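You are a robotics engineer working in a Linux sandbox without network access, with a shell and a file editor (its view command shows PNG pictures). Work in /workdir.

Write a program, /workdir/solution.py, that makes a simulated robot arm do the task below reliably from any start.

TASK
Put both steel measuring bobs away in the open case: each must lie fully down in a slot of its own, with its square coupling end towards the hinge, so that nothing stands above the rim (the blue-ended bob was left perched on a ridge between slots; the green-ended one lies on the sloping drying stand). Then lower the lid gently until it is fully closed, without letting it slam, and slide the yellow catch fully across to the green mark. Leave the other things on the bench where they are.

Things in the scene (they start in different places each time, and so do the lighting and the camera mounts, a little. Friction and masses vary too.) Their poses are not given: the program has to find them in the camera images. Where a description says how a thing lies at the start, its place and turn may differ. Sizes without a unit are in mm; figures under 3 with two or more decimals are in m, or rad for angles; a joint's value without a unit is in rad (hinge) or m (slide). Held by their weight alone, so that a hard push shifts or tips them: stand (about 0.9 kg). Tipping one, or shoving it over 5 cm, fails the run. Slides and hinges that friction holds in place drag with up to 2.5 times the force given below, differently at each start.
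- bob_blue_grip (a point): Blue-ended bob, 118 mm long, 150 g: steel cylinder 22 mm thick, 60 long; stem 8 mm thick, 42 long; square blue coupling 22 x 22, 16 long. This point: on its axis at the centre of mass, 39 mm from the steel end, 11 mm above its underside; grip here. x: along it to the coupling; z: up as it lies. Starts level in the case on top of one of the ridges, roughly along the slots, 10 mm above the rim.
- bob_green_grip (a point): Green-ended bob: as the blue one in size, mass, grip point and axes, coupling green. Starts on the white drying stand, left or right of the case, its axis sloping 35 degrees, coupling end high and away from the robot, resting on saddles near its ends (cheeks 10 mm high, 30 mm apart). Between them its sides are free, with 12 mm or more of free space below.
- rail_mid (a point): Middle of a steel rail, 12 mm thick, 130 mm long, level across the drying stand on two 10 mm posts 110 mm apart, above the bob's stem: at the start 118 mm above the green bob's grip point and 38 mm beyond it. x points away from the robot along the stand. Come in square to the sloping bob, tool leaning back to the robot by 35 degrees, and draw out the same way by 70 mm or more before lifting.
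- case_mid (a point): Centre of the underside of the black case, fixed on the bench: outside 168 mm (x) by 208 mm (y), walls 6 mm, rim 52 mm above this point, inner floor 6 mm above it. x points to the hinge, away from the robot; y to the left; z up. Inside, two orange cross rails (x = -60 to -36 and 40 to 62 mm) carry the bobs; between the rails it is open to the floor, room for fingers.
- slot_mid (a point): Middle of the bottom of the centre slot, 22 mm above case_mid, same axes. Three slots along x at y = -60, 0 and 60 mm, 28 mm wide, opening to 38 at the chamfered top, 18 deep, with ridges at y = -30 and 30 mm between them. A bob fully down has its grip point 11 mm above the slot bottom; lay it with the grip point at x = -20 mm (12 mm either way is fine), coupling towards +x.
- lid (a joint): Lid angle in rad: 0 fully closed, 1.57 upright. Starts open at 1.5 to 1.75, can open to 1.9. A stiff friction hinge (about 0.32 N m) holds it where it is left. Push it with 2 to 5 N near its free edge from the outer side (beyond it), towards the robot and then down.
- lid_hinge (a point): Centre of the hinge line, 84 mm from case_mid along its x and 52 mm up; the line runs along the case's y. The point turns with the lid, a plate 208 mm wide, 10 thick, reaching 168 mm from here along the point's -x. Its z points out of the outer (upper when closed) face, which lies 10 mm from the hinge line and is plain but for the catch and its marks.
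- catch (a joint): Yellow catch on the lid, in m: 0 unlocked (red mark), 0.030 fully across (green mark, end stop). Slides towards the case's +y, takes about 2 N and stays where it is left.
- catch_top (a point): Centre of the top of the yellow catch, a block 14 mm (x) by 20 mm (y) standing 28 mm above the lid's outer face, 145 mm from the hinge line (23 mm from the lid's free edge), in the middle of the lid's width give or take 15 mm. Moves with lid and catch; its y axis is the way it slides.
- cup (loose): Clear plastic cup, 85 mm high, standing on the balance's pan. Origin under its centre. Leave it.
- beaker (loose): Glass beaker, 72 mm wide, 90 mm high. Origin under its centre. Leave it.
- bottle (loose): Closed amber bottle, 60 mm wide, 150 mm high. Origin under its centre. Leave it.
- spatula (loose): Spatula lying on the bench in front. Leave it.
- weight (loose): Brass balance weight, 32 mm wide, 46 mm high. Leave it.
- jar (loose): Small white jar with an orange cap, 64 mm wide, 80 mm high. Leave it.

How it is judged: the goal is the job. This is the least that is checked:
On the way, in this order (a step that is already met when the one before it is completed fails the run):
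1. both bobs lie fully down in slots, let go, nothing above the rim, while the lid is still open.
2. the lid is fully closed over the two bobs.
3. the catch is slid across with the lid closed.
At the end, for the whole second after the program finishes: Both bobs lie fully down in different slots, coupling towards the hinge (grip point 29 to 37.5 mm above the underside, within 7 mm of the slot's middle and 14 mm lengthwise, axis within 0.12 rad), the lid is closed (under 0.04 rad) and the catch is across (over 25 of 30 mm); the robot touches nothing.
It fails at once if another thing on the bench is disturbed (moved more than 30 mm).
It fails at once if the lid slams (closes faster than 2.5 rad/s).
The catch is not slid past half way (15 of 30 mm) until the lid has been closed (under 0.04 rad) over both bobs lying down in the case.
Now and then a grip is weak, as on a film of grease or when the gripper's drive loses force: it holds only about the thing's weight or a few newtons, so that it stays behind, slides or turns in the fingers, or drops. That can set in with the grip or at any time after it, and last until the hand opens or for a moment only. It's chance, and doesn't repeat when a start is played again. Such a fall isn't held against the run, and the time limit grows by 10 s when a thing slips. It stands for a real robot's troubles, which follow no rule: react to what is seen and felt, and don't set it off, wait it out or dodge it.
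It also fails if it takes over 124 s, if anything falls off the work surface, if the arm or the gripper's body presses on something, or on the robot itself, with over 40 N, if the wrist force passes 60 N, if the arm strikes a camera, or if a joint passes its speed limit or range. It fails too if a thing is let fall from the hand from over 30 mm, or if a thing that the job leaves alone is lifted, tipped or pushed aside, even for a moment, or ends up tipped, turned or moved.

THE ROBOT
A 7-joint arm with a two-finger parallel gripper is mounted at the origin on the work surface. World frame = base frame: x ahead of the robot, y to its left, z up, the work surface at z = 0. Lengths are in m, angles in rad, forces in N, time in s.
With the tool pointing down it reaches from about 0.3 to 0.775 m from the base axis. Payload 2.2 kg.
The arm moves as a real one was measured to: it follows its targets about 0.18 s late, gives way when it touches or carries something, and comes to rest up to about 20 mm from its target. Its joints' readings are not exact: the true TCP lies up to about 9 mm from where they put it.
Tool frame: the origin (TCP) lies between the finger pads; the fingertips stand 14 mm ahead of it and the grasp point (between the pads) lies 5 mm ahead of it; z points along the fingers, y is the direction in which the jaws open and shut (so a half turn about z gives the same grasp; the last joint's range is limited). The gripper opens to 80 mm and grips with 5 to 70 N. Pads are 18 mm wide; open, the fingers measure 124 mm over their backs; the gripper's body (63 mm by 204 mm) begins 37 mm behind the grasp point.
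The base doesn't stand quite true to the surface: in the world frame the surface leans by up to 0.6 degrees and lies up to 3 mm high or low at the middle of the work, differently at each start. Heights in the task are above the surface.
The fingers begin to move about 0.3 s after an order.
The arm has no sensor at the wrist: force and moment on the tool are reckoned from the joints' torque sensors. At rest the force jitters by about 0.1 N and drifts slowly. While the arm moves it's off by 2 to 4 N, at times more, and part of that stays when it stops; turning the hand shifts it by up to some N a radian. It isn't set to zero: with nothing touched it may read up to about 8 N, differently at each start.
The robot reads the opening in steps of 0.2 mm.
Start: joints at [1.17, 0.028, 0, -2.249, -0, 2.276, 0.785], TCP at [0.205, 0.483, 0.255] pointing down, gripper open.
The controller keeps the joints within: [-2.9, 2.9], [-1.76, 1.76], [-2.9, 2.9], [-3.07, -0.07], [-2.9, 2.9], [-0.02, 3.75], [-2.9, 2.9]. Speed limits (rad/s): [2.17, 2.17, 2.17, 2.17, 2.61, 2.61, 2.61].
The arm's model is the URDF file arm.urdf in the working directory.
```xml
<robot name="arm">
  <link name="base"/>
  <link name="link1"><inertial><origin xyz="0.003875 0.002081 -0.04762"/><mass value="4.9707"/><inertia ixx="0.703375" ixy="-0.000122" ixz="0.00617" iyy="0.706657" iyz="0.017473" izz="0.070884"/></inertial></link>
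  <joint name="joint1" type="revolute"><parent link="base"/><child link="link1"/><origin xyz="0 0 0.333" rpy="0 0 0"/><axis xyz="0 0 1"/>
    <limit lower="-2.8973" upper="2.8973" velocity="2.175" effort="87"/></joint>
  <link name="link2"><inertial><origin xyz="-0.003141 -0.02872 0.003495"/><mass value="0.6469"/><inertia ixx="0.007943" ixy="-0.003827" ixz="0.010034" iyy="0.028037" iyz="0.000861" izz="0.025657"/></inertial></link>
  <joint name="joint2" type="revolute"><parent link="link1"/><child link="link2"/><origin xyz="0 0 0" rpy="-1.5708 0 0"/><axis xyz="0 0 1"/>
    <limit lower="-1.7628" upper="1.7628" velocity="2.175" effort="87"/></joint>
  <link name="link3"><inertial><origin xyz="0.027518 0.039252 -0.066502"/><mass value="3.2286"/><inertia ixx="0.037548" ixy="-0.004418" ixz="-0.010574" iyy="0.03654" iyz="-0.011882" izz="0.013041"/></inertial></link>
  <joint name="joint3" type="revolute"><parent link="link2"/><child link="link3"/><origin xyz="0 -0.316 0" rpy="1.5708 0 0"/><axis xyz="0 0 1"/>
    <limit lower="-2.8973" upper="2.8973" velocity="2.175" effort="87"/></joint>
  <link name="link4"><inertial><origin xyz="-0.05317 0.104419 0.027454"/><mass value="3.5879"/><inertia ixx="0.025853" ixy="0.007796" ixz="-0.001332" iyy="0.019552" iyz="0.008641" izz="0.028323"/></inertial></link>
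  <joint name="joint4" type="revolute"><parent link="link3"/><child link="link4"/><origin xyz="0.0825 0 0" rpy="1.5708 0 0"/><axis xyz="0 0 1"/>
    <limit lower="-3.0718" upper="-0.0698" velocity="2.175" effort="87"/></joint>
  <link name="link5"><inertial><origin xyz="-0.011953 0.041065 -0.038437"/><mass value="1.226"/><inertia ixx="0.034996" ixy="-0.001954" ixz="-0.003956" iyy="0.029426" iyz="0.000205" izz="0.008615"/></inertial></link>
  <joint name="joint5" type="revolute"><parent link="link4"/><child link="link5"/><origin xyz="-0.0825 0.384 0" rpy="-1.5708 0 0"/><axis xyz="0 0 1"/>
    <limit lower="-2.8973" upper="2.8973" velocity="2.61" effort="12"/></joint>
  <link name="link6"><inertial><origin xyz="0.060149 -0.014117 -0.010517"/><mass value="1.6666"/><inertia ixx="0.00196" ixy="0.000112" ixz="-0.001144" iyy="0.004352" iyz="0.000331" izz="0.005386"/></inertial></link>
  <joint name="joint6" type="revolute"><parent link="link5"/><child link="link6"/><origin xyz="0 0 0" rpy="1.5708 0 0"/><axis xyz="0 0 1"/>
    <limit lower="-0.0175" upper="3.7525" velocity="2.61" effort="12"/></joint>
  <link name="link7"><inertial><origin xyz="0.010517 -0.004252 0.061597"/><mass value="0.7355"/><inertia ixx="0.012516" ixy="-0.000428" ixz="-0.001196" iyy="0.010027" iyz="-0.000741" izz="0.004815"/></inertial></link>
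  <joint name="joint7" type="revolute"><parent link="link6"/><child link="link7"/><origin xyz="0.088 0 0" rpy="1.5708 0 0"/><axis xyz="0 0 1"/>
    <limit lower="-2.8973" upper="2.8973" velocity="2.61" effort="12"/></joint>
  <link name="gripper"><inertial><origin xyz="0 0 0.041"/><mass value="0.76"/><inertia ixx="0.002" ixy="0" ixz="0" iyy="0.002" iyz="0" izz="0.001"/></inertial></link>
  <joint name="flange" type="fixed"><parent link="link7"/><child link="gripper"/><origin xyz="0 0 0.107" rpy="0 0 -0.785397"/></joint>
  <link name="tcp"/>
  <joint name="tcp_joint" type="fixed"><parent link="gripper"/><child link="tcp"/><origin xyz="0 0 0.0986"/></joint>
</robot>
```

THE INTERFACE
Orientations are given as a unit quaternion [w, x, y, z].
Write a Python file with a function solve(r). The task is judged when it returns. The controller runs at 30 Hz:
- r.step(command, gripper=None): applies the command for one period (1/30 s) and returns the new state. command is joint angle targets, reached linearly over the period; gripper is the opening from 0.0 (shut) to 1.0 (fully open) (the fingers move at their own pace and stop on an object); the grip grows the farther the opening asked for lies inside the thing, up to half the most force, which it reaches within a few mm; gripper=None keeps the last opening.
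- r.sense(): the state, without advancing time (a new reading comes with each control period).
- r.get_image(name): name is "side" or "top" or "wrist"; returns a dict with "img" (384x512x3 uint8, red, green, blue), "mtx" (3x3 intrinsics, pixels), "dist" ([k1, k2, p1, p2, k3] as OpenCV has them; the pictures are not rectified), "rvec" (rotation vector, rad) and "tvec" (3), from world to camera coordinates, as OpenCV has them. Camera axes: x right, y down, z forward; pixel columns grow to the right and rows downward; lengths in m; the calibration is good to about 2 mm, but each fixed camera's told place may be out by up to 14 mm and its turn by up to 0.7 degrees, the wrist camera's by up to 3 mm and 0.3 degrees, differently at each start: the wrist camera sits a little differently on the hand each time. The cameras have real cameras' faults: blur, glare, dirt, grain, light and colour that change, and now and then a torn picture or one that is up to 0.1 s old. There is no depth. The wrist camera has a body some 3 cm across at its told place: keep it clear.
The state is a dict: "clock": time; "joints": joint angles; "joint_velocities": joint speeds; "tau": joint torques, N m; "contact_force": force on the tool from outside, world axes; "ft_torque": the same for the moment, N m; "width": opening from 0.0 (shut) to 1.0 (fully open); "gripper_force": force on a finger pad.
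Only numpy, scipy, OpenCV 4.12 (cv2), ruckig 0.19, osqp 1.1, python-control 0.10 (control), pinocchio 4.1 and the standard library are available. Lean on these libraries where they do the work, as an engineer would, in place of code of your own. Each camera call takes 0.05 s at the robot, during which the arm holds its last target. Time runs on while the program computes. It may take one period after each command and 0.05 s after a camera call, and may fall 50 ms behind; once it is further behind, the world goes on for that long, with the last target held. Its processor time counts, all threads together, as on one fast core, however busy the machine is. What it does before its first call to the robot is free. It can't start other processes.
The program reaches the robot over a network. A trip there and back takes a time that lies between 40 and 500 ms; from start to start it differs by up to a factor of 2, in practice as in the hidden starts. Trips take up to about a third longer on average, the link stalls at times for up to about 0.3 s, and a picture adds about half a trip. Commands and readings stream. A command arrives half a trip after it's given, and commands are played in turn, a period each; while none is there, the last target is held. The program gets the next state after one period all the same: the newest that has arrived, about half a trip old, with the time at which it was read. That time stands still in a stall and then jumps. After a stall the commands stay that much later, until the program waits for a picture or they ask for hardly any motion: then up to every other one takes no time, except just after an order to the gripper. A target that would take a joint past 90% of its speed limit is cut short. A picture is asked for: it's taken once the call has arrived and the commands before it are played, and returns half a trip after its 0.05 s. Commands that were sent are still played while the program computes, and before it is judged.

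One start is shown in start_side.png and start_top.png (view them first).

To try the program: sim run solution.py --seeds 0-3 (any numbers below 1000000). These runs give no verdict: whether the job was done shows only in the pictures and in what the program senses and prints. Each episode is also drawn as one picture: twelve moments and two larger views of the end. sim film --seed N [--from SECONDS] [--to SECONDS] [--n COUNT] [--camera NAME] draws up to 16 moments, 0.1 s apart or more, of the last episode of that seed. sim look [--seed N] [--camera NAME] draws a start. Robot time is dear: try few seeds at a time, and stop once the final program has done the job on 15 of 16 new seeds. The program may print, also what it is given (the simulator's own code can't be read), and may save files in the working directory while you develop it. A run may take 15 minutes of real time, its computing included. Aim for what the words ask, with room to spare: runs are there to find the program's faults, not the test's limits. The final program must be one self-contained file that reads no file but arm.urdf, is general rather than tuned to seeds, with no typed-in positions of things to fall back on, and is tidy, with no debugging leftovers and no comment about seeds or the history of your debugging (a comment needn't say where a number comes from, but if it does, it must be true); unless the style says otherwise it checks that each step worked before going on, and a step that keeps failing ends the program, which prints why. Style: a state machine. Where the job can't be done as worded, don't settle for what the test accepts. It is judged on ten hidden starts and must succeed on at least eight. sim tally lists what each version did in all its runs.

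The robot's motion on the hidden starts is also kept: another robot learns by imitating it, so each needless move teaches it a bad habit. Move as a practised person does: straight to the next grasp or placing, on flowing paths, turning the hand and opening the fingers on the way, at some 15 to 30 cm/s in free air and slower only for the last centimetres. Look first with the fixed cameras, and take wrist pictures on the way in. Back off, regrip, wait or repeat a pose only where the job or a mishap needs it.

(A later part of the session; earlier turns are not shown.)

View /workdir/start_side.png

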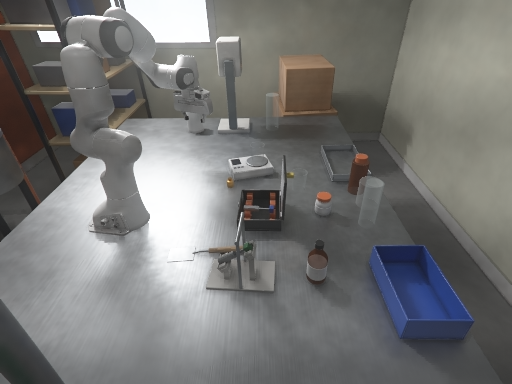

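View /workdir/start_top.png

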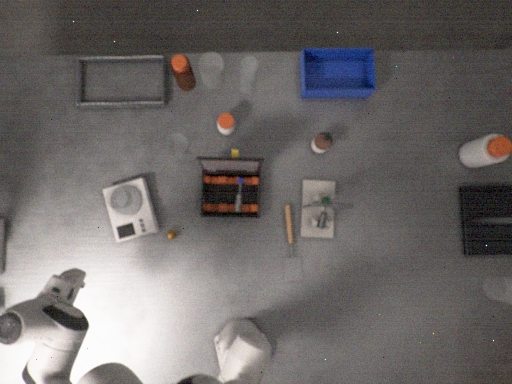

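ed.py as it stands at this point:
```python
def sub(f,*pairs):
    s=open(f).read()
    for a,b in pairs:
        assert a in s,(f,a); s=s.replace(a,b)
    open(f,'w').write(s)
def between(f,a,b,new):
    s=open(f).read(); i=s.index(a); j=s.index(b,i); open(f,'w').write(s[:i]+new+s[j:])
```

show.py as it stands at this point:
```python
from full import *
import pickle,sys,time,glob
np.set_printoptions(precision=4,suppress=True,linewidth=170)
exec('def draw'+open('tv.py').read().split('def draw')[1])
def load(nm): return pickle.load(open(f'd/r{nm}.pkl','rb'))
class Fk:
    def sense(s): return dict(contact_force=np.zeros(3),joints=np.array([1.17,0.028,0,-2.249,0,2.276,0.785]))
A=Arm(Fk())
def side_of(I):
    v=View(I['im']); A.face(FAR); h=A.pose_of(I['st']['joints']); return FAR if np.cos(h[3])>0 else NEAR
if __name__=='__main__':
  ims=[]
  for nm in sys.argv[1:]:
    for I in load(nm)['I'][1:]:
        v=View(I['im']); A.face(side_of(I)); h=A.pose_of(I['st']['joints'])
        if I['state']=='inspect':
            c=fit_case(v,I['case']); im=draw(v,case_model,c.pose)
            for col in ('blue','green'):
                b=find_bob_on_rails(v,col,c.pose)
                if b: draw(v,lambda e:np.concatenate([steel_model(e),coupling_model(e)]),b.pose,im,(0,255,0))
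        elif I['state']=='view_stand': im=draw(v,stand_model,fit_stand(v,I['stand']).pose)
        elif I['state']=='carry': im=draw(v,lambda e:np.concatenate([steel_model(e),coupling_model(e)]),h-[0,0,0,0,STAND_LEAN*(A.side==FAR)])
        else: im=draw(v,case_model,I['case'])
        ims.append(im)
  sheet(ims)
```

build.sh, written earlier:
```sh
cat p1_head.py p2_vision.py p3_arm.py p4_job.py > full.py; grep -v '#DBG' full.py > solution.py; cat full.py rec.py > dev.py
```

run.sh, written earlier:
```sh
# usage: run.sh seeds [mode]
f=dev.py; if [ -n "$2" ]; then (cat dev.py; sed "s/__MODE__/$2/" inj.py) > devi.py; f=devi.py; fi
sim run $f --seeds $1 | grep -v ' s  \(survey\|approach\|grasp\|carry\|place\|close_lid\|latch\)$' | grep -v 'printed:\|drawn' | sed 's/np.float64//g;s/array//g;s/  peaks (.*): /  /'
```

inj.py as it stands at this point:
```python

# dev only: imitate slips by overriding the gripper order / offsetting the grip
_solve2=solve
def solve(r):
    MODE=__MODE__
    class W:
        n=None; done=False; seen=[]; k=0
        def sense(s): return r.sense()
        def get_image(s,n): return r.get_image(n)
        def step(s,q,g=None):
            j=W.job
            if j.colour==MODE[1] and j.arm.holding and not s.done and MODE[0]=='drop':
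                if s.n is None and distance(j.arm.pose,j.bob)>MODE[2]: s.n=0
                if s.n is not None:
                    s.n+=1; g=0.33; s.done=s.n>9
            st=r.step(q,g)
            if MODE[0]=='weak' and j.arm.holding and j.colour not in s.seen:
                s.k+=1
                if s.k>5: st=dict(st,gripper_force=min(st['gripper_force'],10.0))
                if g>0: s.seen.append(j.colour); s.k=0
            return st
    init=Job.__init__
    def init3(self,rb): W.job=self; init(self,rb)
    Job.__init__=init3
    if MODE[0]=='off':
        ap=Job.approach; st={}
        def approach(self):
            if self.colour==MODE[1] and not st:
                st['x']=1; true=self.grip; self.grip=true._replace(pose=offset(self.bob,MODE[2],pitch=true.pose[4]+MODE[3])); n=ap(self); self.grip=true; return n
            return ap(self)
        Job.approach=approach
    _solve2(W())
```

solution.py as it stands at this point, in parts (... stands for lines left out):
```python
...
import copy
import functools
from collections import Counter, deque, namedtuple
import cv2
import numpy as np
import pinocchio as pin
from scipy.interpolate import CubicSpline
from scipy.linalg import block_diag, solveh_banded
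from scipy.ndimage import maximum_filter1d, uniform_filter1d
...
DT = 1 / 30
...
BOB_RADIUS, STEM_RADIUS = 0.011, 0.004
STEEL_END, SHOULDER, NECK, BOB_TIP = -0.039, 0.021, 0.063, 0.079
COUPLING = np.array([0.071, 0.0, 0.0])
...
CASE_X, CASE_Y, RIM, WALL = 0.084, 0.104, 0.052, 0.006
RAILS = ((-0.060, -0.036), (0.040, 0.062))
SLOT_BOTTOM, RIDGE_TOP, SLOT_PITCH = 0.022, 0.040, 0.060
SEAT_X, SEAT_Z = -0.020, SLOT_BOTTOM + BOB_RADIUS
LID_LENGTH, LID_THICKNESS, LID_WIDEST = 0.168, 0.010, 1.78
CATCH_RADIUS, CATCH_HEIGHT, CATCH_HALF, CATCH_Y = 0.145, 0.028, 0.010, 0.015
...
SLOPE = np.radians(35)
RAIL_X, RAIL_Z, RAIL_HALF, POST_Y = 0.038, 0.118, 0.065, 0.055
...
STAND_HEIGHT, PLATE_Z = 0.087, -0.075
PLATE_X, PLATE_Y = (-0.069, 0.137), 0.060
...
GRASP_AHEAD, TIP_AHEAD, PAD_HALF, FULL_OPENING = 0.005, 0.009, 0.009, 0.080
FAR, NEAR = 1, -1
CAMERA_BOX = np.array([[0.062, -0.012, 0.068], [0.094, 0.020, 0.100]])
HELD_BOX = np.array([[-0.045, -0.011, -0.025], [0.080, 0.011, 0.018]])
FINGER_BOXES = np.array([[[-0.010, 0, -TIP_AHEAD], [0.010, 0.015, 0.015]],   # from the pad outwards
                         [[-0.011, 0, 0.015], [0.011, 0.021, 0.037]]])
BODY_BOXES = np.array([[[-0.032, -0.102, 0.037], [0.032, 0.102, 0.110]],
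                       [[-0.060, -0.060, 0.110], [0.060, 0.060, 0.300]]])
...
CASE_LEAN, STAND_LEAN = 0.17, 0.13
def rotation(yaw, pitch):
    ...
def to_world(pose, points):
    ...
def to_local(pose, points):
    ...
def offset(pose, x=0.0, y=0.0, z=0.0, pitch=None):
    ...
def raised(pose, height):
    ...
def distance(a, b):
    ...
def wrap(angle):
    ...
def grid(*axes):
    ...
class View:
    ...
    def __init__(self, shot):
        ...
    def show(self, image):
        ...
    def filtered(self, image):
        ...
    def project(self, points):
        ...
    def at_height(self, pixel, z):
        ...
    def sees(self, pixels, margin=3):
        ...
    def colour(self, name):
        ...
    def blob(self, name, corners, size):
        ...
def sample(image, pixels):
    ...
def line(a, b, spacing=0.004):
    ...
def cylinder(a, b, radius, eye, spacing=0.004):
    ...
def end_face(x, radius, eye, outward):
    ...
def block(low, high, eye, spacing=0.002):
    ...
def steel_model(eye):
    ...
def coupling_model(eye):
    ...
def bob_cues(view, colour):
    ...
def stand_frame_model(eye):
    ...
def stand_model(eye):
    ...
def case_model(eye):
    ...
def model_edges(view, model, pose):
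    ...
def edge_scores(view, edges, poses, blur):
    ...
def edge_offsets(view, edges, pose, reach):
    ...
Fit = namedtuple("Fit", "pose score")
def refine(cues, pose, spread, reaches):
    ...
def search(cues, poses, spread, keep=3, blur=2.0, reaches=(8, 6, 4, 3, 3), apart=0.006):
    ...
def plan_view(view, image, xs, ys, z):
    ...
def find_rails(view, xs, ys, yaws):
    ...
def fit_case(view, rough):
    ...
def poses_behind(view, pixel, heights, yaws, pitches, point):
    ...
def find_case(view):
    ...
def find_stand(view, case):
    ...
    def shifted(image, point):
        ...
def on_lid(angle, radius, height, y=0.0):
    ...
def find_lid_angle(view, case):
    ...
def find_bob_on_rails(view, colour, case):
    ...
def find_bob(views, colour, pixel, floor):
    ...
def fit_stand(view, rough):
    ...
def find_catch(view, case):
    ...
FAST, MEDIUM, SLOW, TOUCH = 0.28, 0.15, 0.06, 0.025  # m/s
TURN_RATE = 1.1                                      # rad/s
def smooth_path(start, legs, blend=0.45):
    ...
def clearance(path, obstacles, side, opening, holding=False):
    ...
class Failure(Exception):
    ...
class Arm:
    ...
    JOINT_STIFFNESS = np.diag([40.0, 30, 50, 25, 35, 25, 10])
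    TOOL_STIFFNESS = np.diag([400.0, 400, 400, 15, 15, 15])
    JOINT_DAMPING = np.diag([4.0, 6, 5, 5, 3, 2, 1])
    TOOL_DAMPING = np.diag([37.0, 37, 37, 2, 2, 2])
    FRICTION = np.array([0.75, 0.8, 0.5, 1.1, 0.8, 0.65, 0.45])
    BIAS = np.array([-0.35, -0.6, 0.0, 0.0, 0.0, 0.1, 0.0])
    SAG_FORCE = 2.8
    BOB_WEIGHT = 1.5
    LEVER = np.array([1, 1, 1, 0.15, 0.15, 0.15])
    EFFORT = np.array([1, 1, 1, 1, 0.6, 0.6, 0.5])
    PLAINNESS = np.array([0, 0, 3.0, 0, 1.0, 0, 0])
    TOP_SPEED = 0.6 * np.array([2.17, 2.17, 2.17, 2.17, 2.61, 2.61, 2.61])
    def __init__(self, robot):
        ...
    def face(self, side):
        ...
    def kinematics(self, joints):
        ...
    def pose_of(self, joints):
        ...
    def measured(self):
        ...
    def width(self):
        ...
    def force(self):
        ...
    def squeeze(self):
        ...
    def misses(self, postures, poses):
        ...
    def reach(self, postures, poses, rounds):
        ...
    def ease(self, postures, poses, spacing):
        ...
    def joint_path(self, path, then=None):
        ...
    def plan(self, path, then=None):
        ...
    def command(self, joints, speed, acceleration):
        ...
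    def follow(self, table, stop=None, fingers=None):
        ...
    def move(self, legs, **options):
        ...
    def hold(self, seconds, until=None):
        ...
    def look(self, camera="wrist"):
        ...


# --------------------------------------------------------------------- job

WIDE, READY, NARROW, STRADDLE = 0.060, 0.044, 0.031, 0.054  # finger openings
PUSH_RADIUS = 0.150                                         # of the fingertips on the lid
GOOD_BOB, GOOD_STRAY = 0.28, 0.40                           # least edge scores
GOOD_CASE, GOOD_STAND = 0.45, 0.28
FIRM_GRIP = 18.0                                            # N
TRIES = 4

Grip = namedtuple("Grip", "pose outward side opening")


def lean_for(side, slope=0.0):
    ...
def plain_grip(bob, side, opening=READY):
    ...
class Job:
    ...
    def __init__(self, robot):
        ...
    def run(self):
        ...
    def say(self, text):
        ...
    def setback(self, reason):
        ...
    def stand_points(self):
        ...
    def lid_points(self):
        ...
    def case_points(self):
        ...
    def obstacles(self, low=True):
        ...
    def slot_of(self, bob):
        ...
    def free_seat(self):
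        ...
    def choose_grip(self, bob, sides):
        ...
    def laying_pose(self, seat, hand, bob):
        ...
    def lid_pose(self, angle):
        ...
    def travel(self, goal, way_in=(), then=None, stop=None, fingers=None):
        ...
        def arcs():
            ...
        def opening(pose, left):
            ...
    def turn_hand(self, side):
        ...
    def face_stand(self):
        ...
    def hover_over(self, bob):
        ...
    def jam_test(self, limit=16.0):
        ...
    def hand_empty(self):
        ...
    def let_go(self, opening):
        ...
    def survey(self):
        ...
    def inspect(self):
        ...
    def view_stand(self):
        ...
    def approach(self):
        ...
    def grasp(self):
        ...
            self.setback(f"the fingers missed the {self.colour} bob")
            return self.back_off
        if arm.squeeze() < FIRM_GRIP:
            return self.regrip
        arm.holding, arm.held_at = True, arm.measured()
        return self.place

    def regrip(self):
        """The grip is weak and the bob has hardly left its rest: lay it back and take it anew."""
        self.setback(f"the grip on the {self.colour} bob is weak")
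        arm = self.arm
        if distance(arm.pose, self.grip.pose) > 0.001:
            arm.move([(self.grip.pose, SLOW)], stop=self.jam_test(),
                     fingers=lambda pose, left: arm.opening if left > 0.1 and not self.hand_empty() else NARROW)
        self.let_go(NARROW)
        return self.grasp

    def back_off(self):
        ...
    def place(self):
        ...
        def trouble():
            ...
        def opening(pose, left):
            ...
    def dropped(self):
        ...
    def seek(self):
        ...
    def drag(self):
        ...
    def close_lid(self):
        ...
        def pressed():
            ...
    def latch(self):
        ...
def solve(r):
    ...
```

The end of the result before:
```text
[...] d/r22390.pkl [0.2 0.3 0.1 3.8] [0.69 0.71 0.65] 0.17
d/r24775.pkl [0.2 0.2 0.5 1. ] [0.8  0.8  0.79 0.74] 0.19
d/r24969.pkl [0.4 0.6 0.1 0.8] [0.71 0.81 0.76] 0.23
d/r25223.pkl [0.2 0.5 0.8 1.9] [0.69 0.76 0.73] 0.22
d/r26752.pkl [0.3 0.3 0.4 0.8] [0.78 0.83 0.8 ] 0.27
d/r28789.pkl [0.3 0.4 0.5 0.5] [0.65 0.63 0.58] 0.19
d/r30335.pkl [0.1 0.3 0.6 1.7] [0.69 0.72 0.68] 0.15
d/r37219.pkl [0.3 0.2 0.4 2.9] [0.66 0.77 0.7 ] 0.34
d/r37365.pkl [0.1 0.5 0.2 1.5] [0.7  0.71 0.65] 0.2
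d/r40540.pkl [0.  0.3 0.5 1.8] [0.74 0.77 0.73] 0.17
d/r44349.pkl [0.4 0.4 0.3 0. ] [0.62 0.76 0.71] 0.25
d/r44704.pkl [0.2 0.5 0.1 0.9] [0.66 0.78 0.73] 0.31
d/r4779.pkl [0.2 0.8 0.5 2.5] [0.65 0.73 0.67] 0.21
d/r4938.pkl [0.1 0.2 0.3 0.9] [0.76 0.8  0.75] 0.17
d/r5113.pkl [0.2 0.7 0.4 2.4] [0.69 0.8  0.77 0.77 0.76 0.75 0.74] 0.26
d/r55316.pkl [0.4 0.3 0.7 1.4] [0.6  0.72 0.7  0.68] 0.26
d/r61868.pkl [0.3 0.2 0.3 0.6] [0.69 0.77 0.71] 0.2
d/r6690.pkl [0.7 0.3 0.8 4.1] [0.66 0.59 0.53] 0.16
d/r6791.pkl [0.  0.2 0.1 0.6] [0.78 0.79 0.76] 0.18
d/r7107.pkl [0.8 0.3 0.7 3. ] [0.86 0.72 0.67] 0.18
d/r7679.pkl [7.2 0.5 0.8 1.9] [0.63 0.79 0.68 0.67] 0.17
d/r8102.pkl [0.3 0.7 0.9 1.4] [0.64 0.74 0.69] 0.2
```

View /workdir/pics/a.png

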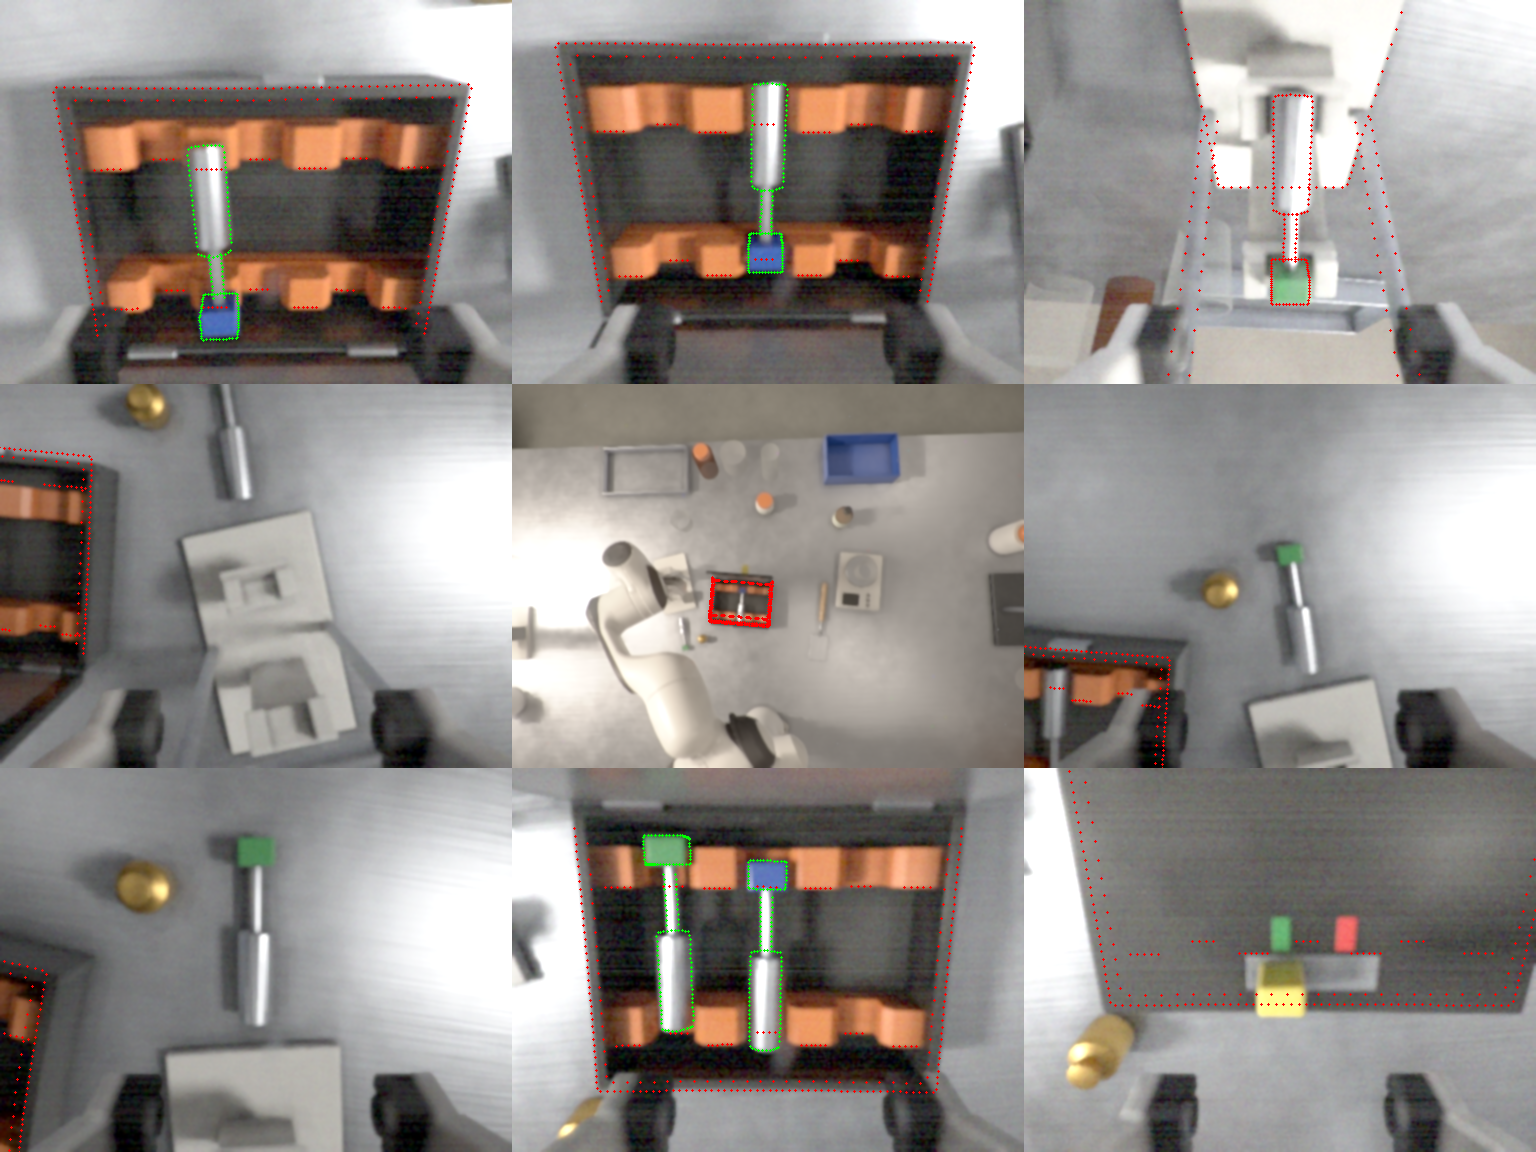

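```bash
cd /workdir && python3 - <<'E'
from ed import *
sub('p4_job.py',('GOOD_CASE, GOOD_STAND = 0.45, 0.28','GOOD_CASE, GOOD_STAND = 0.36, 0.26'),
('''lay it back and take it anew."""''','''lay it back and take it anew.
        A sloping bob is laid a little uphill, so that it does not land on its end stop."""'''),
('''            arm.move([(self.grip.pose, SLOW)], stop=self.jam_test(),
''','''            uphill = offset(self.bob, 0.006 * np.sin(self.bob[4])) - self.bob
            self.grip = self.grip._replace(pose=self.grip.pose + uphill)
            arm.move([(arm.pose + uphill, SLOW), (self.grip.pose, SLOW)], stop=self.jam_test(),
'''))
E
sh build.sh; grep -n "def regrip" -A14 solution.py; sh run.sh 26,30 "('weak','')"
```

```text
1054:    def regrip(self):
1055-        """The grip is weak and the bob has hardly left its rest: lay it back and take it anew.
1056-        A sloping bob is laid a little uphill, so that it does not land on its end stop."""
1057-        self.setback(f"the grip on the {self.colour} bob is weak")
1058-        arm = self.arm
1059-        if distance(arm.pose, self.grip.pose) > 0.001:
1060-            uphill = offset(self.bob, 0.006 * np.sin(self.bob[4])) - self.bob
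1061-            self.grip = self.grip._replace(pose=self.grip.pose + uphill)
1062-            arm.move([(arm.pose + uphill, SLOW), (self.grip.pose, SLOW)], stop=self.jam_test(),
1063-                     fingers=lambda pose, left: arm.opening if left > 0.1 and not self.hand_empty() else NARROW)
1064-        self.let_go(NARROW)
1065-        return self.grasp
1066-
1067-    def back_off(self):
1068-        """Open the fingers and leave the way the hand came, to look at the bob again."""
seed 26: ran (37.68 s, 0.88 s of it while the program computed)
  {'wrist_N': 9.18, 'joint_speed': 0.61}
      0.0 s    case [0.44  0.092 0.    0.1   0.   ] 0.57, stand [ 0.54  -0.376  0.087 -0.3    0.   ] 1.02, lid 1.75
      0.0 s  inspect
      2.9 s    case [0.4599 0.088  0.0036 0.0956 0.    ] 0.73
      2.9 s    blue 0.59
      2.9 s    off seat 0: [ 0.9 28.9 18.  28.9]
      4.9 s    grip 0.0212 35.0 err [-0.7  0.6  0.1] rel [0. 0. 0.] 0.17 0.044
      5.4 s  regrip
      5.4 s    the grip on the blue bob is weak
      7.3 s    grip 0.0212 35.0 err [-0.7  0.4  0.5] rel [-0.  0. -0.] 0.17 0.044
      9.2 s    release err [-0.4 -0.2  0.1]
      9.2 s  inspect
     10.8 s    case [0.4591 0.0876 0.0026 0.0956 0.    ] 0.63
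     10.8 s    blue 0.57
     10.8 s    off seat 0: [-2.1  0.5 -0.  -0.2]
     10.8 s  view_stand
     14.0 s    stand [ 0.5553 -0.3894  0.0877 -0.2749 -0.    ] 0.59 bob [-0.3 -0.1  0.7 15.9  4.2] 0.77
     15.9 s    grip 0.0212 35.0 err [-0.3  1.3  0.2] rel [0. 0. 0.] 0.13 0.044
     16.4 s  regrip
     16.4 s    the grip on the green bob is weak
     18.4 s    grip 0.0137 2.3 err [ 9.2 -2.9  9.9] rel [3.4 0.  0. ] 0.13 0.044
     18.4 s    the fingers missed the green bob
     18.4 s  back_off
     19.2 s  view_stand
     20.6 s    stand [ 0.5712 -0.3876  0.0879 -0.3051 -0.    ] 0.35 bob [  0.6   1.4  -1.  -22.3   0.2] 0.52
     22.6 s    grip 0.0210 35.0 err [-0.   2.2  0.4] rel [0. 0. 0.] 0.13 0.044
     26.8 s    release err [-0.3  0.1  0.3]
     26.8 s  inspect
     28.4 s    case [0.4591 0.0876 0.0027 0.0953 0.    ] 0.58
     28.4 s    blue 0.58
     28.4 s    off seat 0: [-2.   0.3 -0.  -0.4]
     28.4 s    green 0.5
     28.4 s    off seat -1: [1.7 0.5 0.  2.6]
     33.0 s    lid err [3.7 0.2 0. ] [ 0.2 -0.4  6.4]
     36.2 s    catch 0.01473614364482021
     36.2 s  done: both bobs are in the case, the lid is closed and the catch is across
    rec 19366
seed 30: ran (33.98 s, 0.73 s of it while the program computed)
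  {'wrist_N': 13.82, 'joint_speed': 0.61}
      0.0 s    case [0.452 0.06  0.    0.06  0.   ] 0.50, stand [ 0.436 -0.336  0.087 -0.18   0.   ] 1.21, lid 1.62
      0.0 s  inspect
      3.1 s    case [0.4706 0.0635 0.0021 0.0449 0.    ] 0.69
      3.1 s    blue 0.48
      3.1 s    off seat 1: [ -2.1 -29.1  18.  -27.7]
      5.2 s    grip 0.0212 35.0 err [-0.7  0.4  0.2] rel [0. 0. 0.] 0.17 0.044
      5.6 s  regrip
      5.6 s    the grip on the blue bob is weak
      7.5 s    grip 0.0212 35.0 err [-0.8  0.6  0.5] rel [-0. -0. -0.] 0.17 0.044
      9.5 s    release err [-0.2 -0.2  0.3]
      9.5 s  inspect
     11.1 s    case [0.4697 0.0633 0.0013 0.0481 0.    ] 0.56
     11.1 s    blue 0.37
     11.1 s    off seat 0: [-0.6  0.2 -0.  -1.9]
     11.1 s  view_stand
     14.2 s    stand [ 0.4423 -0.3389  0.0856 -0.1809 -0.    ] 0.56 bob [-0.6 -0.   0.4  4.8  2.6] 0.61
     16.2 s    grip 0.0210 35.0 err [-0.2  1.1  0.9] rel [0. 0. 0.] 0.13 0.044
     16.7 s  regrip
     16.7 s    the grip on the green bob is weak
     18.9 s    grip 0.0210 35.0 err [-0.   1.8  0.8] rel [ 3.4 -0.   0. ] 0.13 0.044
     23.2 s    release err [-0.2 -0.4  0.2]
     23.2 s  inspect
     24.9 s    case [0.4697 0.0632 0.0014 0.0462 0.    ] 0.52
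     24.9 s    blue 0.36
     24.9 s    off seat 0: [-0.6 -1.2  0.  -1.2]
     24.9 s    green 0.39
     24.9 s    off seat -1: [ 2.4 -1.3  0.  -4.2]
     29.4 s    lid err [ 3.9  0.2 -0.3] [-4.3 -0.2 14.3]
     32.5 s    catch 0.015546372984566218
     32.5 s  done: both bobs are in the case, the lid is closed and the catch is across
    rec 21167
2 run
```

```bash
cd /workdir && sim film --seed 26 --from 15.8 --to 19.1 --n 12 --camera wrist; sim tally | tail -4; OMP_NUM_THREADS=1 python3 - <<'E'
from show import *
d=load('19366')
A.face(1); b=np.array([0.5553,-0.3894,0.0877,-0.2749,SLOPE])
for l in d['L'][::2]:
    s=l[1]
    if 15.9<s['clock']<18.6: print('%.2f g %.2f w %.1f %.1f'%(s['clock'],l[2],s['width']*80,s['gripper_force']),np.round(s['contact_force'],1),(1e3*to_local(b,l[4][:3])).round(1),(1e3*to_local(b,A.pose_of(s['joints'])[:3])).round(1))
E
```

View /workdir/pics/part_2_26.png

```text
picture: /workdir/pics/part_2_26.png
version 16, devi.py: 1 runs, on seeds 26; peak wrist force 13 N, highest fall 4 mm, largest shift of a thing to be left alone 12 mm
version 17, devi.py: 1 runs, on seeds 29; peak wrist force 15 N, highest fall 26 mm, largest shift of a thing to be left alone 0 mm
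version 18, devi.py: 2 runs, on seeds 26,30; peak wrist force 14 N, highest fall 0 mm, largest shift of a thing to be left alone 17 mm
The program as it stands hasn't run.
15.97 g 0.00 w 21.2 35.0 [ 0.3 -0.6 -0.3] [ 0.  -0.   0.1] [-0.3  1.3  0.1]
16.05 g 0.00 w 21.4 19.6 [ 0.3 -0.5 -0.6] [ 0.  -0.   0.8] [-0.3  1.2  0.1]
16.12 g 0.00 w 21.6 4.5 [ 0.2 -0.5 -0.5] [ 0.  -0.   2.7] [-0.3  1.2  0.1]
16.19 g 0.00 w 21.8 4.0 [ 0.3 -0.6 -0.4] [ 0.  -0.   5.5] [-0.3  1.2  0.1]
16.23 g 0.00 w 21.8 4.0 [ 0.3 -0.6 -0.5] [ 0.  -0.   7.8] [-0.3  1.3  0.1]
16.32 g 0.00 w 21.8 4.0 [ 0.2 -0.2 -1.2] [ 0.  -0.   8.7] [-0.2  1.2  0.2]
16.39 g 0.00 w 21.8 4.0 [ 2.4 -0.3 -2.7] [ 0.  -0.   8.7] [0.2 1.2 1. ]
16.46 g 0.00 w 21.8 4.0 [ 3.2 -1.  -2.9] [ 0.2 -0.   8.7] [0.8 1.  3.7]
16.52 g 0.00 w 21.6 4.0 [ 1.9 -0.8 -2.6] [ 0.8 -0.   8.4] [1.6 0.8 7.5]
16.54 g 0.00 w 21.2 4.0 [ 1.8 -1.1 -2.2] [ 1.8 -0.   7.3] [1.8 0.7 8.5]
16.62 g 0.00 w 18.5 4.2 [0.8 1.  0.7] [ 2.7 -0.   5.4] [ 2.9  0.4 12.6]
16.68 g 0.00 w 14.3 4.4 [-0.8  1.8  1.8] [ 3.2 -0.   3.1] [ 3.9  0.3 15.1]
16.79 g 0.39 w 2.3 1.2 [ 0.4 -0.4 -0.4] [ 3.4 -0.   1.2] [ 6.  -0.3 17.9]
16.86 g 0.39 w 0.6 3.1 [-2.3  0.5  1.9] [ 3.4 -0.   0.3] [ 6.  -0.3 17.8]
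16.92 g 0.39 w 0.6 3.0 [-2.2 -0.6  2.6] [ 3.4 -0.  -0. ] [ 6.6 -0.9 17.5]
16.97 g 0.39 w 0.6 3.4 [-2.8 -0.4  3.9] [ 3.4 -0.  -0.1] [ 7.4 -1.7 16.9]
17.05 g 0.39 w 0.6 3.2 [-1.7 -0.6  5.4] [ 3.4 -0.  -0.1] [ 9.  -2.7 15.3]
17.10 g 0.39 w 0.6 3.1 [-1.6 -0.6  4.1] [ 3.4 -0.  -0.1] [ 9.8 -2.9 14.2]
17.17 g 0.39 w 0.6 3.0 [-1.9 -1.   4.1] [ 3.4 -0.  -0.1] [10.2 -2.9 13. ]
17.24 g 0.39 w 0.6 3.0 [-2.4 -1.   4.2] [ 3.4 -0.  -0.1] [10.1 -2.7 12.1]
17.31 g 0.39 w 0.6 3.1 [-2.6 -0.8  3.7] [ 3.4 -0.  -0.1] [ 9.8 -2.6 11.7]
17.37 g 0.39 w 3.3 3.4 [-2.  -1.8  4.4] [ 3.4 -0.  -0.1] [ 9.7 -2.8 11.7]
17.44 g 0.39 w 9.6 3.4 [-1.9 -2.3  4.3] [ 3.4 -0.  -0.1] [10.  -3.2 11.8]
17.52 g 0.39 w 17.0 3.6 [-1.8 -1.5  4.5] [ 3.4 -0.  -0.1] [10.3 -3.4 11.9]
17.58 g 0.39 w 23.5 3.7 [-1.8 -2.5  4.4] [ 3.4 -0.  -0.1] [10.5 -3.5 11.9]
17.65 g 0.00 w 28.9 2.5 [-1.  -2.7  3. ] [ 3.4 -0.  -0.1] [10.8 -3.9 11.9]
17.73 g 0.00 w 30.5 3.4 [-1.9 -2.4  4.5] [ 3.4 -0.  -0.1] [11.1 -4.  11.5]
17.77 g 0.00 w 30.8 3.3 [-2.  -2.1  4.6] [ 3.4 -0.  -0.1] [11.2 -4.  11.5]
17.86 g 0.00 w 31.0 3.3 [-2.  -2.5  4.5] [ 3.4 -0.  -0.1] [11.2 -4.  11.5]
17.91 g 0.00 w 31.0 3.3 [-2.  -2.4  4.4] [ 3.4 -0.  -0.1] [11.2 -4.  11.5]
17.98 g 0.00 w 31.0 3.3 [-2.  -2.4  4.3] [ 3.4 -0.  -0.1] [11.2 -4.  11.5]
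18.06 g 0.00 w 31.0 3.3 [-1.8 -2.3  4.2] [ 3.4 -0.  -0.1] [11.2 -4.  11.5]
18.12 g 0.00 w 31.0 3.3 [-2.  -2.4  4.3] [ 3.4 -0.  -0.1] [11.2 -4.  11.5]
18.17 g 0.00 w 30.3 3.4 [-2.  -0.5  4. ] [ 3.4 -0.  -0.1] [11.2 -4.  11.5]
18.26 g 0.00 w 23.3 4.3 [-3.  -0.6  5.8] [ 3.4 -0.  -0.1] [11.4 -3.1 11.2]
18.32 g 0.00 w 17.0 2.9 [-1.4 -1.4  3.6] [ 3.4 -0.  -0.1] [11.3 -3.  11.1]
18.39 g 0.55 w 10.4 2.3 [-0.2 -1.2  3.5] [ 3.4 -0.  -0.1] [11.3 -2.7 10.8]
18.46 g 0.55 w 3.9 4.2 [-2.1  0.2  5.9] [ 3.4 -0.  -0.1] [11.4 -2.2 10.3]
18.51 g 0.55 w 1.3 3.9 [-1.7 -0.1  6.3] [ 3.4 -0.  -0.1] [11.5 -1.6 10.1]
18.59 g 0.55 w 0.4 4.4 [-2.  -0.7  6.2] [ 3.4 -0.  -0.1] [11.6 -1.   9.9]
```

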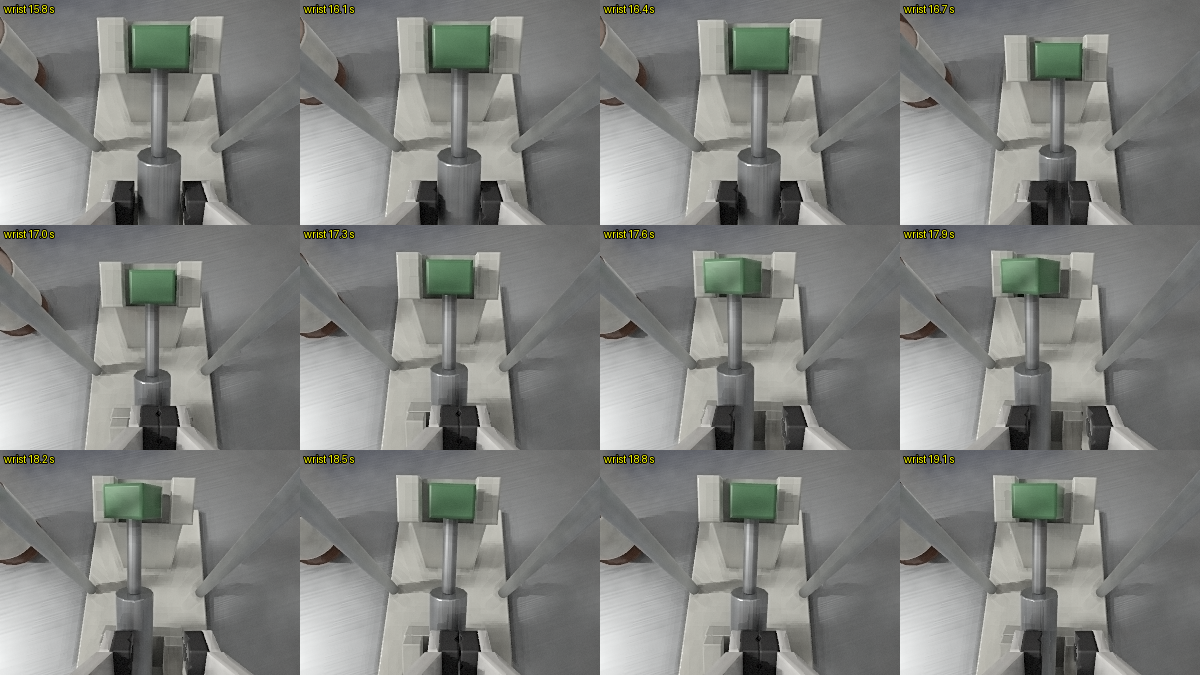

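```bash
cd /workdir && python3 - <<'E'
from ed import *
between('p4_job.py','    def regrip(self):','    def back_off(self):','''    def regrip(self):
        """The grip is weak and the bob has hardly left its rest: take it anew. If it came
        along it is laid back first, on a slope a little uphill so as to clear the end stop."""
        self.setback(f"the grip on the {self.colour} bob is weak")
        arm = self.arm

        def away():
            return distance(arm.pose, self.grip.pose) > 0.001

        if away() and not arm.hold(0.7, lambda: arm.width() < 0.020):
            uphill = offset(self.bob, 0.006 * np.sin(self.bob[4])) - self.bob
            self.grip = self.grip._replace(pose=self.grip.pose + uphill)
            arm.move([(arm.pose + uphill, SLOW), (self.grip.pose, SLOW)])
        self.let_go(self.grip.opening if away() else NARROW)
        if away():
            arm.move([(self.grip.pose, SLOW)], stop=self.jam_test())
        return self.grasp

''')
sub('inj.py',('''            st=r.step(q,g)
''','''            if MODE[0]=='left' and j.arm.holding and j.colour not in s.seen:
                s.k+=1
                if g>0: s.seen.append(j.colour); s.k=0
                elif s.k<14: g=0.277
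            st=r.step(q,g)
'''))
E
sh build.sh; sh run.sh 31 "('weak','')";  sh run.sh 26 "('left','')"; sim tally | tail -3
```

```text
seed 31: ran (17.22 s, 0.37 s of it while the program computed)
  {'wrist_N': 2.64, 'joint_speed': 0.6}
      0.0 s    case [ 0.548  0.012  0.    -0.02   0.   ] 0.52, stand [0.436 0.34  0.087 0.24  0.   ] 0.98, lid 1.60
      0.0 s  inspect
      3.6 s    case [ 0.5391  0.01    0.0076 -0.0097  0.    ] 0.67
      3.6 s    blue 0.49
      3.6 s    off seat -1: [-1.8 32.  18.  27.1]
      5.7 s    grip 0.0210 35.0 err [-1.8 -1.  -0.2] rel [0. 0. 0.] 0.00 0.044
      6.2 s  regrip
      6.2 s    the grip on the blue bob is weak
      9.2 s    grip 0.0210 35.0 err [-1.9 -0.2 -0. ] rel [ 0.  0. -0.] 0.00 0.044
      9.5 s  regrip
      9.5 s    the grip on the blue bob is weak
     12.2 s    grip 0.0210 35.0 err [-1.9  0.4 -0.1] rel [ 0.  0. -0.] 0.00 0.044
     12.4 s  regrip
     12.4 s    the grip on the blue bob is weak
     15.3 s    grip 0.0210 35.0 err [-1.8  0.4 -0.1] rel [ 0.  0. -0.] 0.00 0.044
     15.6 s  regrip
     15.6 s    the grip on the blue bob is weak
    Stopped: the grip on the blue bob is weak (4 times)
    rec 49297
1 run
seed 26: ran (32.52 s, 0.76 s of it while the program computed)
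  {'wrist_N': 37.58, 'joint_speed': 0.61}
      0.0 s    case [0.44  0.092 0.    0.1   0.   ] 0.57, stand [ 0.54  -0.376  0.087 -0.3    0.   ] 1.02, lid 1.75
      0.0 s  inspect
      2.9 s    case [0.4599 0.088  0.0036 0.0956 0.    ] 0.73
      2.9 s    blue 0.59
      2.9 s    off seat 0: [ 0.8 28.9 18.  28.9]
      4.9 s    grip 0.0212 35.0 err [-0.7  0.6  0.1] rel [0. 0. 0.] 0.17 0.044
      6.3 s  dropped
      6.3 s    the blue bob slipped out
      7.2 s  inspect
      8.7 s    case [0.4591 0.0876 0.0026 0.0956 0.    ] 0.63
      8.7 s    blue 0.55
      8.7 s    off seat 0: [ 5.2 -0.  -0.  -1.5]
      8.7 s  view_stand
     11.8 s    stand [ 0.5551 -0.3894  0.0886 -0.2733  0.    ] 0.59 bob [-0.4  0.1  0.3 15.4  4.7] 0.78
     13.7 s    grip 0.0212 35.0 err [-0.3  1.3  0.1] rel [0. 0. 0.] 0.13 0.044
     17.8 s    release err [-0.4 -0.4  0.8]
     17.8 s  inspect
     19.4 s    case [0.459  0.0875 0.0026 0.095  0.    ] 0.59
     19.4 s    blue 0.57
     19.4 s    off seat 0: [ 5.4  0.  -0.  -1.4]
     19.4 s    green 0.54
     19.4 s    off seat -1: [ 1.3 -0.7  0.  -3.5]
     24.1 s    lid err [ 4.1  0.1 -2. ] [-2.6  0.1 14.8]
     27.2 s    catch None
     27.2 s    the catch is not across
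     31.1 s    catch 0.015313600454692967
     31.1 s  done: both bobs are in the case, the lid is closed and the catch is across
    rec 19366
1 run
version 19, devi.py: 1 runs, on seeds 31; peak wrist force 3 N, highest fall 0 mm, largest shift of a thing to be left alone 0 mm
version 20, devi.py: 1 runs, on seeds 26; peak wrist force 38 N, highest fall 0 mm, largest shift of a thing to be left alone 0 mm
The program as it stands hasn't run.
```

```bash
cd /workdir && OMP_NUM_THREADS=1 python3 - <<'E'
from show import *
d=load('19366')
A.face(1); b=d['I'][-1]['case']
for l in d['L'][::3]:
    s=l[1]
    if 23.5<s['clock']<32: print('%.2f w %.1f %.1f'%(s['clock'],s['width']*80,s['gripper_force']),np.round(s['contact_force'],1),(1e3*to_local(b,l[4][:3])).round(1),(1e3*to_local(b,A.pose_of(s['joints'])[:3])).round(1))
ims=[]
for I in d['I'][-2:]:
    v=View(I['im']); ims+=[I['im']['img'][...,::-1],cv2.cvtColor((v.colour('yellow')*600).clip(0,255).astype(np.uint8),cv2.COLOR_GRAY2BGR)]; print(v.colour('yellow').max())
sheet(ims,2)
E
```

View /workdir/pics/a.png

```text
23.51 w 54.0 1.9 [ 2.5 -1.9  3.8] [-56.9 -15.   67.2] [-51.1 -15.   85.6]
23.60 w 54.0 1.8 [ 4.2 -0.1  3.2] [-56.9 -15.   64.7] [-51.7 -15.   81.5]
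23.70 w 54.0 1.8 [ 3.7 -1.2  3. ] [-57.  -15.   62.3] [-52.2 -14.9  78.1]
23.82 w 54.0 1.8 [ 3.3 -1.2  3.4] [-57.  -15.   60.7] [-52.5 -14.9  75. ]
23.92 w 54.0 1.9 [ 2.6 -0.9  3.9] [-57.  -15.   60.1] [-52.8 -15.   72.4]
23.99 w 54.0 1.9 [ 2.8 -0.7  3.4] [-57. -15.  60.] [-52.9 -14.9  70.4]
24.08 w 54.0 5.4 [-3.  -1.9 12.2] [-57. -15.  60.] [-52.9 -14.9  69. ]
24.22 w 54.0 5.1 [ 0.  -1.9 10.7] [-57. -15.  61.] [-52.8 -14.9  69. ]
24.30 w 54.0 5.0 [ 0.3 -1.8 10.8] [-57.  -14.9  65.2] [-52.8 -14.9  69. ]
24.40 w 54.0 4.9 [ 0.1 -2.1 10.9] [-57.  -14.   71.9] [-52.8 -14.9  69. ]
24.52 w 54.0 3.8 [ 0.2 -2.   8.3] [-57.  -11.   76.6] [-52.8 -14.9  69.1]
24.62 w 54.0 0.0 [ 1.8 -1.3 -0.1] [-57.   -5.8  77.9] [-53.2 -14.9  69.4]
24.69 w 54.0 0.0 [ 2.  -2.  -1.9] [-57.    0.2  78. ] [-54.4 -14.6  70.5]
24.82 w 54.0 0.0 [ 1.6 -2.6 -2.5] [-57.    6.2  78. ] [-56.1 -12.4  74.1]
24.91 w 54.0 0.0 [ 1.  -3.7 -2.3] [-57.   12.2  78. ] [-56.5  -8.7  76. ]
25.02 w 54.0 0.0 [ 1.6 -2.5 -2.5] [-57.   18.2  78. ] [-57.2  -2.4  76.6]
25.12 w 54.0 1.7 [ 1.5 -4.7 -4.5] [-57.   23.9  78. ] [-57.2   4.   77.1]
25.22 w 54.0 1.7 [ 0.4 -5.6 -2.2] [-57.   28.5  78. ] [-57.2   7.3  77. ]
25.31 w 54.0 1.7 [ 2.3 -6.2 -2.2] [-57.   32.1  78. ] [-57.1   9.8  77. ]
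25.40 w 54.0 1.8 [ 1.9 -6.6 -2.5] [-57.   35.1  78. ] [-57.1  13.5  76.9]
25.51 w 54.0 1.8 [ 1.9 -6.4 -2.6] [-57.  38.  78.] [-57.1  19.   76.9]
25.61 w 54.0 1.7 [ 2.6 -6.2 -3.2] [-57.   40.2  78. ] [-57.1  23.6  76.9]
25.68 w 54.0 1.7 [ 2.9 -5.9 -2.6] [-57.   40.9  78.1] [-57.1  26.4  76.9]
25.79 w 54.0 1.7 [ 2.5 -6.3 -3. ] [-57.   38.3  78.8] [-57.1  29.8  76.9]
25.82 w 54.0 1.7 [ 2.3 -5.8 -2.8] [-57.   32.1  81.3] [-57.1  30.5  76.9]
26.00 w 54.0 2.3 [ 2.5 -7.2 -3.4] [-57.   25.7  88.2] [-57.1  33.7  76.9]
26.11 w 54.0 1.1 [ 1.9 -4.2 -3. ] [-57.   22.1 100. ] [-57.   33.6  76.9]
26.22 w 54.0 0.0 [ 0.8 -1.5 -1.6] [-57.   20.  114.6] [-56.9  33.4  77. ]
26.32 w 54.0 0.0 [ 1.6 -1.  -2.8] [-57.   18.3 129.2] [-56.   31.4  79.6]
26.41 w 54.0 0.0 [ 1.  -0.8 -3.1] [-57.   16.9 140.8] [-55.6  27.7  85.8]
26.51 w 54.0 0.0 [ 1.5 -0.5 -2.8] [-57.   16.2 146.7] [-55.6  23.7  97.2]
26.61 w 54.0 0.0 [ 2.  -0.9 -2.9] [-57.  16. 148.] [-55.7  20.8 111.9]
26.70 w 54.0 0.0 [ 1.4 -1.1 -2.6] [-57.  16. 148.] [-55.7  18.8 125.9]
27.27 w 54.0 0.0 [ 0.8 -1.6 -3.4] [-57.   15.9 147.8] [-56.3  15.8 148.6]
27.35 w 54.0 0.0 [ 0.8 -1.5 -3.2] [-57.   14.  145.8] [-56.3  15.8 148.6]
27.47 w 54.0 0.0 [ 0.6 -1.4 -3.5] [-57.    8.4 139.4] [-56.3  15.8 148.6]
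27.53 w 54.0 0.0 [ 0.7 -1.5 -3.4] [-57.   -0.5 129.3] [-56.3  15.8 148.6]
27.65 w 54.0 0.0 [ 1.4 -0.2 -2.1] [-57.   -8.9 118.3] [-56.2  15.2 148.5]
27.76 w 54.0 0.0 [ 2.1  0.7 -0.4] [-57.  -13.6 107.7] [-55.9  11.6 145.1]
27.85 w 54.0 0.0 [ 1.3 -1.2 -1.4] [-57.  -14.9  97.5] [-56.6   5.1 137.1]
27.96 w 54.0 0.0 [ 2.3 -1.5 -0.7] [-57.  -14.7  88. ] [-57.7  -4.2 124.6]
28.07 w 54.0 0.0 [ 1.9 -2.   0.5] [-57.  -12.8  81.2] [-58.2 -11.5 112.2]
28.17 w 54.0 0.0 [ 1.7 -2.   0.1] [-57.   -8.5  78.4] [-58.6 -14.7 101.6]
28.24 w 54.0 26.3 [-26.8  -6.4  52.4] [-57.   -2.7  78. ] [-57.9 -15.1  96.5]
28.36 w 54.0 10.2 [-10.7  -5.5  20.1] [-57.    3.3  78. ] [-58. -15.  97.]
28.43 w 54.0 10.9 [-10.5  -7.4  20.5] [-57.    9.3  78. ] [-58.  -14.9  97. ]
28.57 w 54.0 11.3 [ -9.8 -10.9  21.7] [-57.   15.3  78. ] [-58.  -14.6  97. ]
28.66 w 53.8 13.4 [-10.6 -14.4  26.3] [-57.   21.2  78. ] [-58.  -14.4  97. ]
28.76 w 53.8 12.8 [ -9.5 -17.6  25. ] [-57.   26.4  78. ] [-58.1 -14.1  97.1]
28.87 w 53.8 12.5 [ -7.7 -21.4  24.4] [-57.   30.5  78. ] [-58.3 -13.9  97.2]
28.94 w 53.8 12.4 [ -7.9 -23.3  24.4] [-57.   33.6  78. ] [-58.4 -13.7  97.3]
29.06 w 53.8 12.0 [ -7.  -25.   23.1] [-57.   36.6  78. ] [-58.4 -13.4  97.4]
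29.15 w 53.8 4.8 [  0.5 -13.9   8.3] [-57.   39.6  78. ] [-57.4  -8.9  97.5]
29.23 w 54.0 0.0 [ 1.7 -5.8 -0.1] [-57.   42.2  78. ] [-55.3   2.5  96.9]
29.36 w 54.0 0.0 [ 1.1 -1.3 -0.3] [-57.   43.8  78. ] [-57.7  27.   89. ]
29.46 w 54.2 0.0 [ 1.9 -3.5 -1.2] [-57.   43.   78.3] [-57.8  32.9  85.7]
29.57 w 54.2 2.2 [-0.7 -8.3  2.8] [-57.   38.2  79.3] [-57.3  33.8  84.6]
29.67 w 54.0 2.9 [ 0.5 -9.   4.3] [-57.   30.7  82.5] [-57.3  33.8  84.6]
29.75 w 54.0 3.2 [ 0.5 -9.   4.3] [-57.   24.7  90.4] [-57.3  33.8  84.6]
29.75 w 54.0 3.2 [ 0.5 -9.   4.3] [-57.   21.5 103.2] [-57.3  33.8  84.6]
29.75 w 54.0 3.2 [ 0.5 -9.   4.3] [-57.   19.6 117.9] [-57.3  33.8  84.6]
30.07 w 54.0 0.0 [ 1.4 -0.1 -2.4] [-57.   17.9 132.2] [-57.6  27.4  87.8]
30.15 w 54.0 0.0 [ 1.8 -0.7 -3.4] [-57.   16.6 142.7] [-57.2  25.   91.7]
30.24 w 54.0 0.0 [ 0.6 -0.5 -3. ] [-57.   16.1 147.3] [-57.1  23.8  96.1]
30.37 w 54.0 0.0 [ 1.7 -1.  -4.8] [-57.  16. 148.] [-57.4  22.3 106.8]
30.44 w 54.0 0.0 [ 1.5 -1.3 -3.6] [-57.  16. 148.] [-57.2  20.8 116.1]
0.2882098
0.29052106
```

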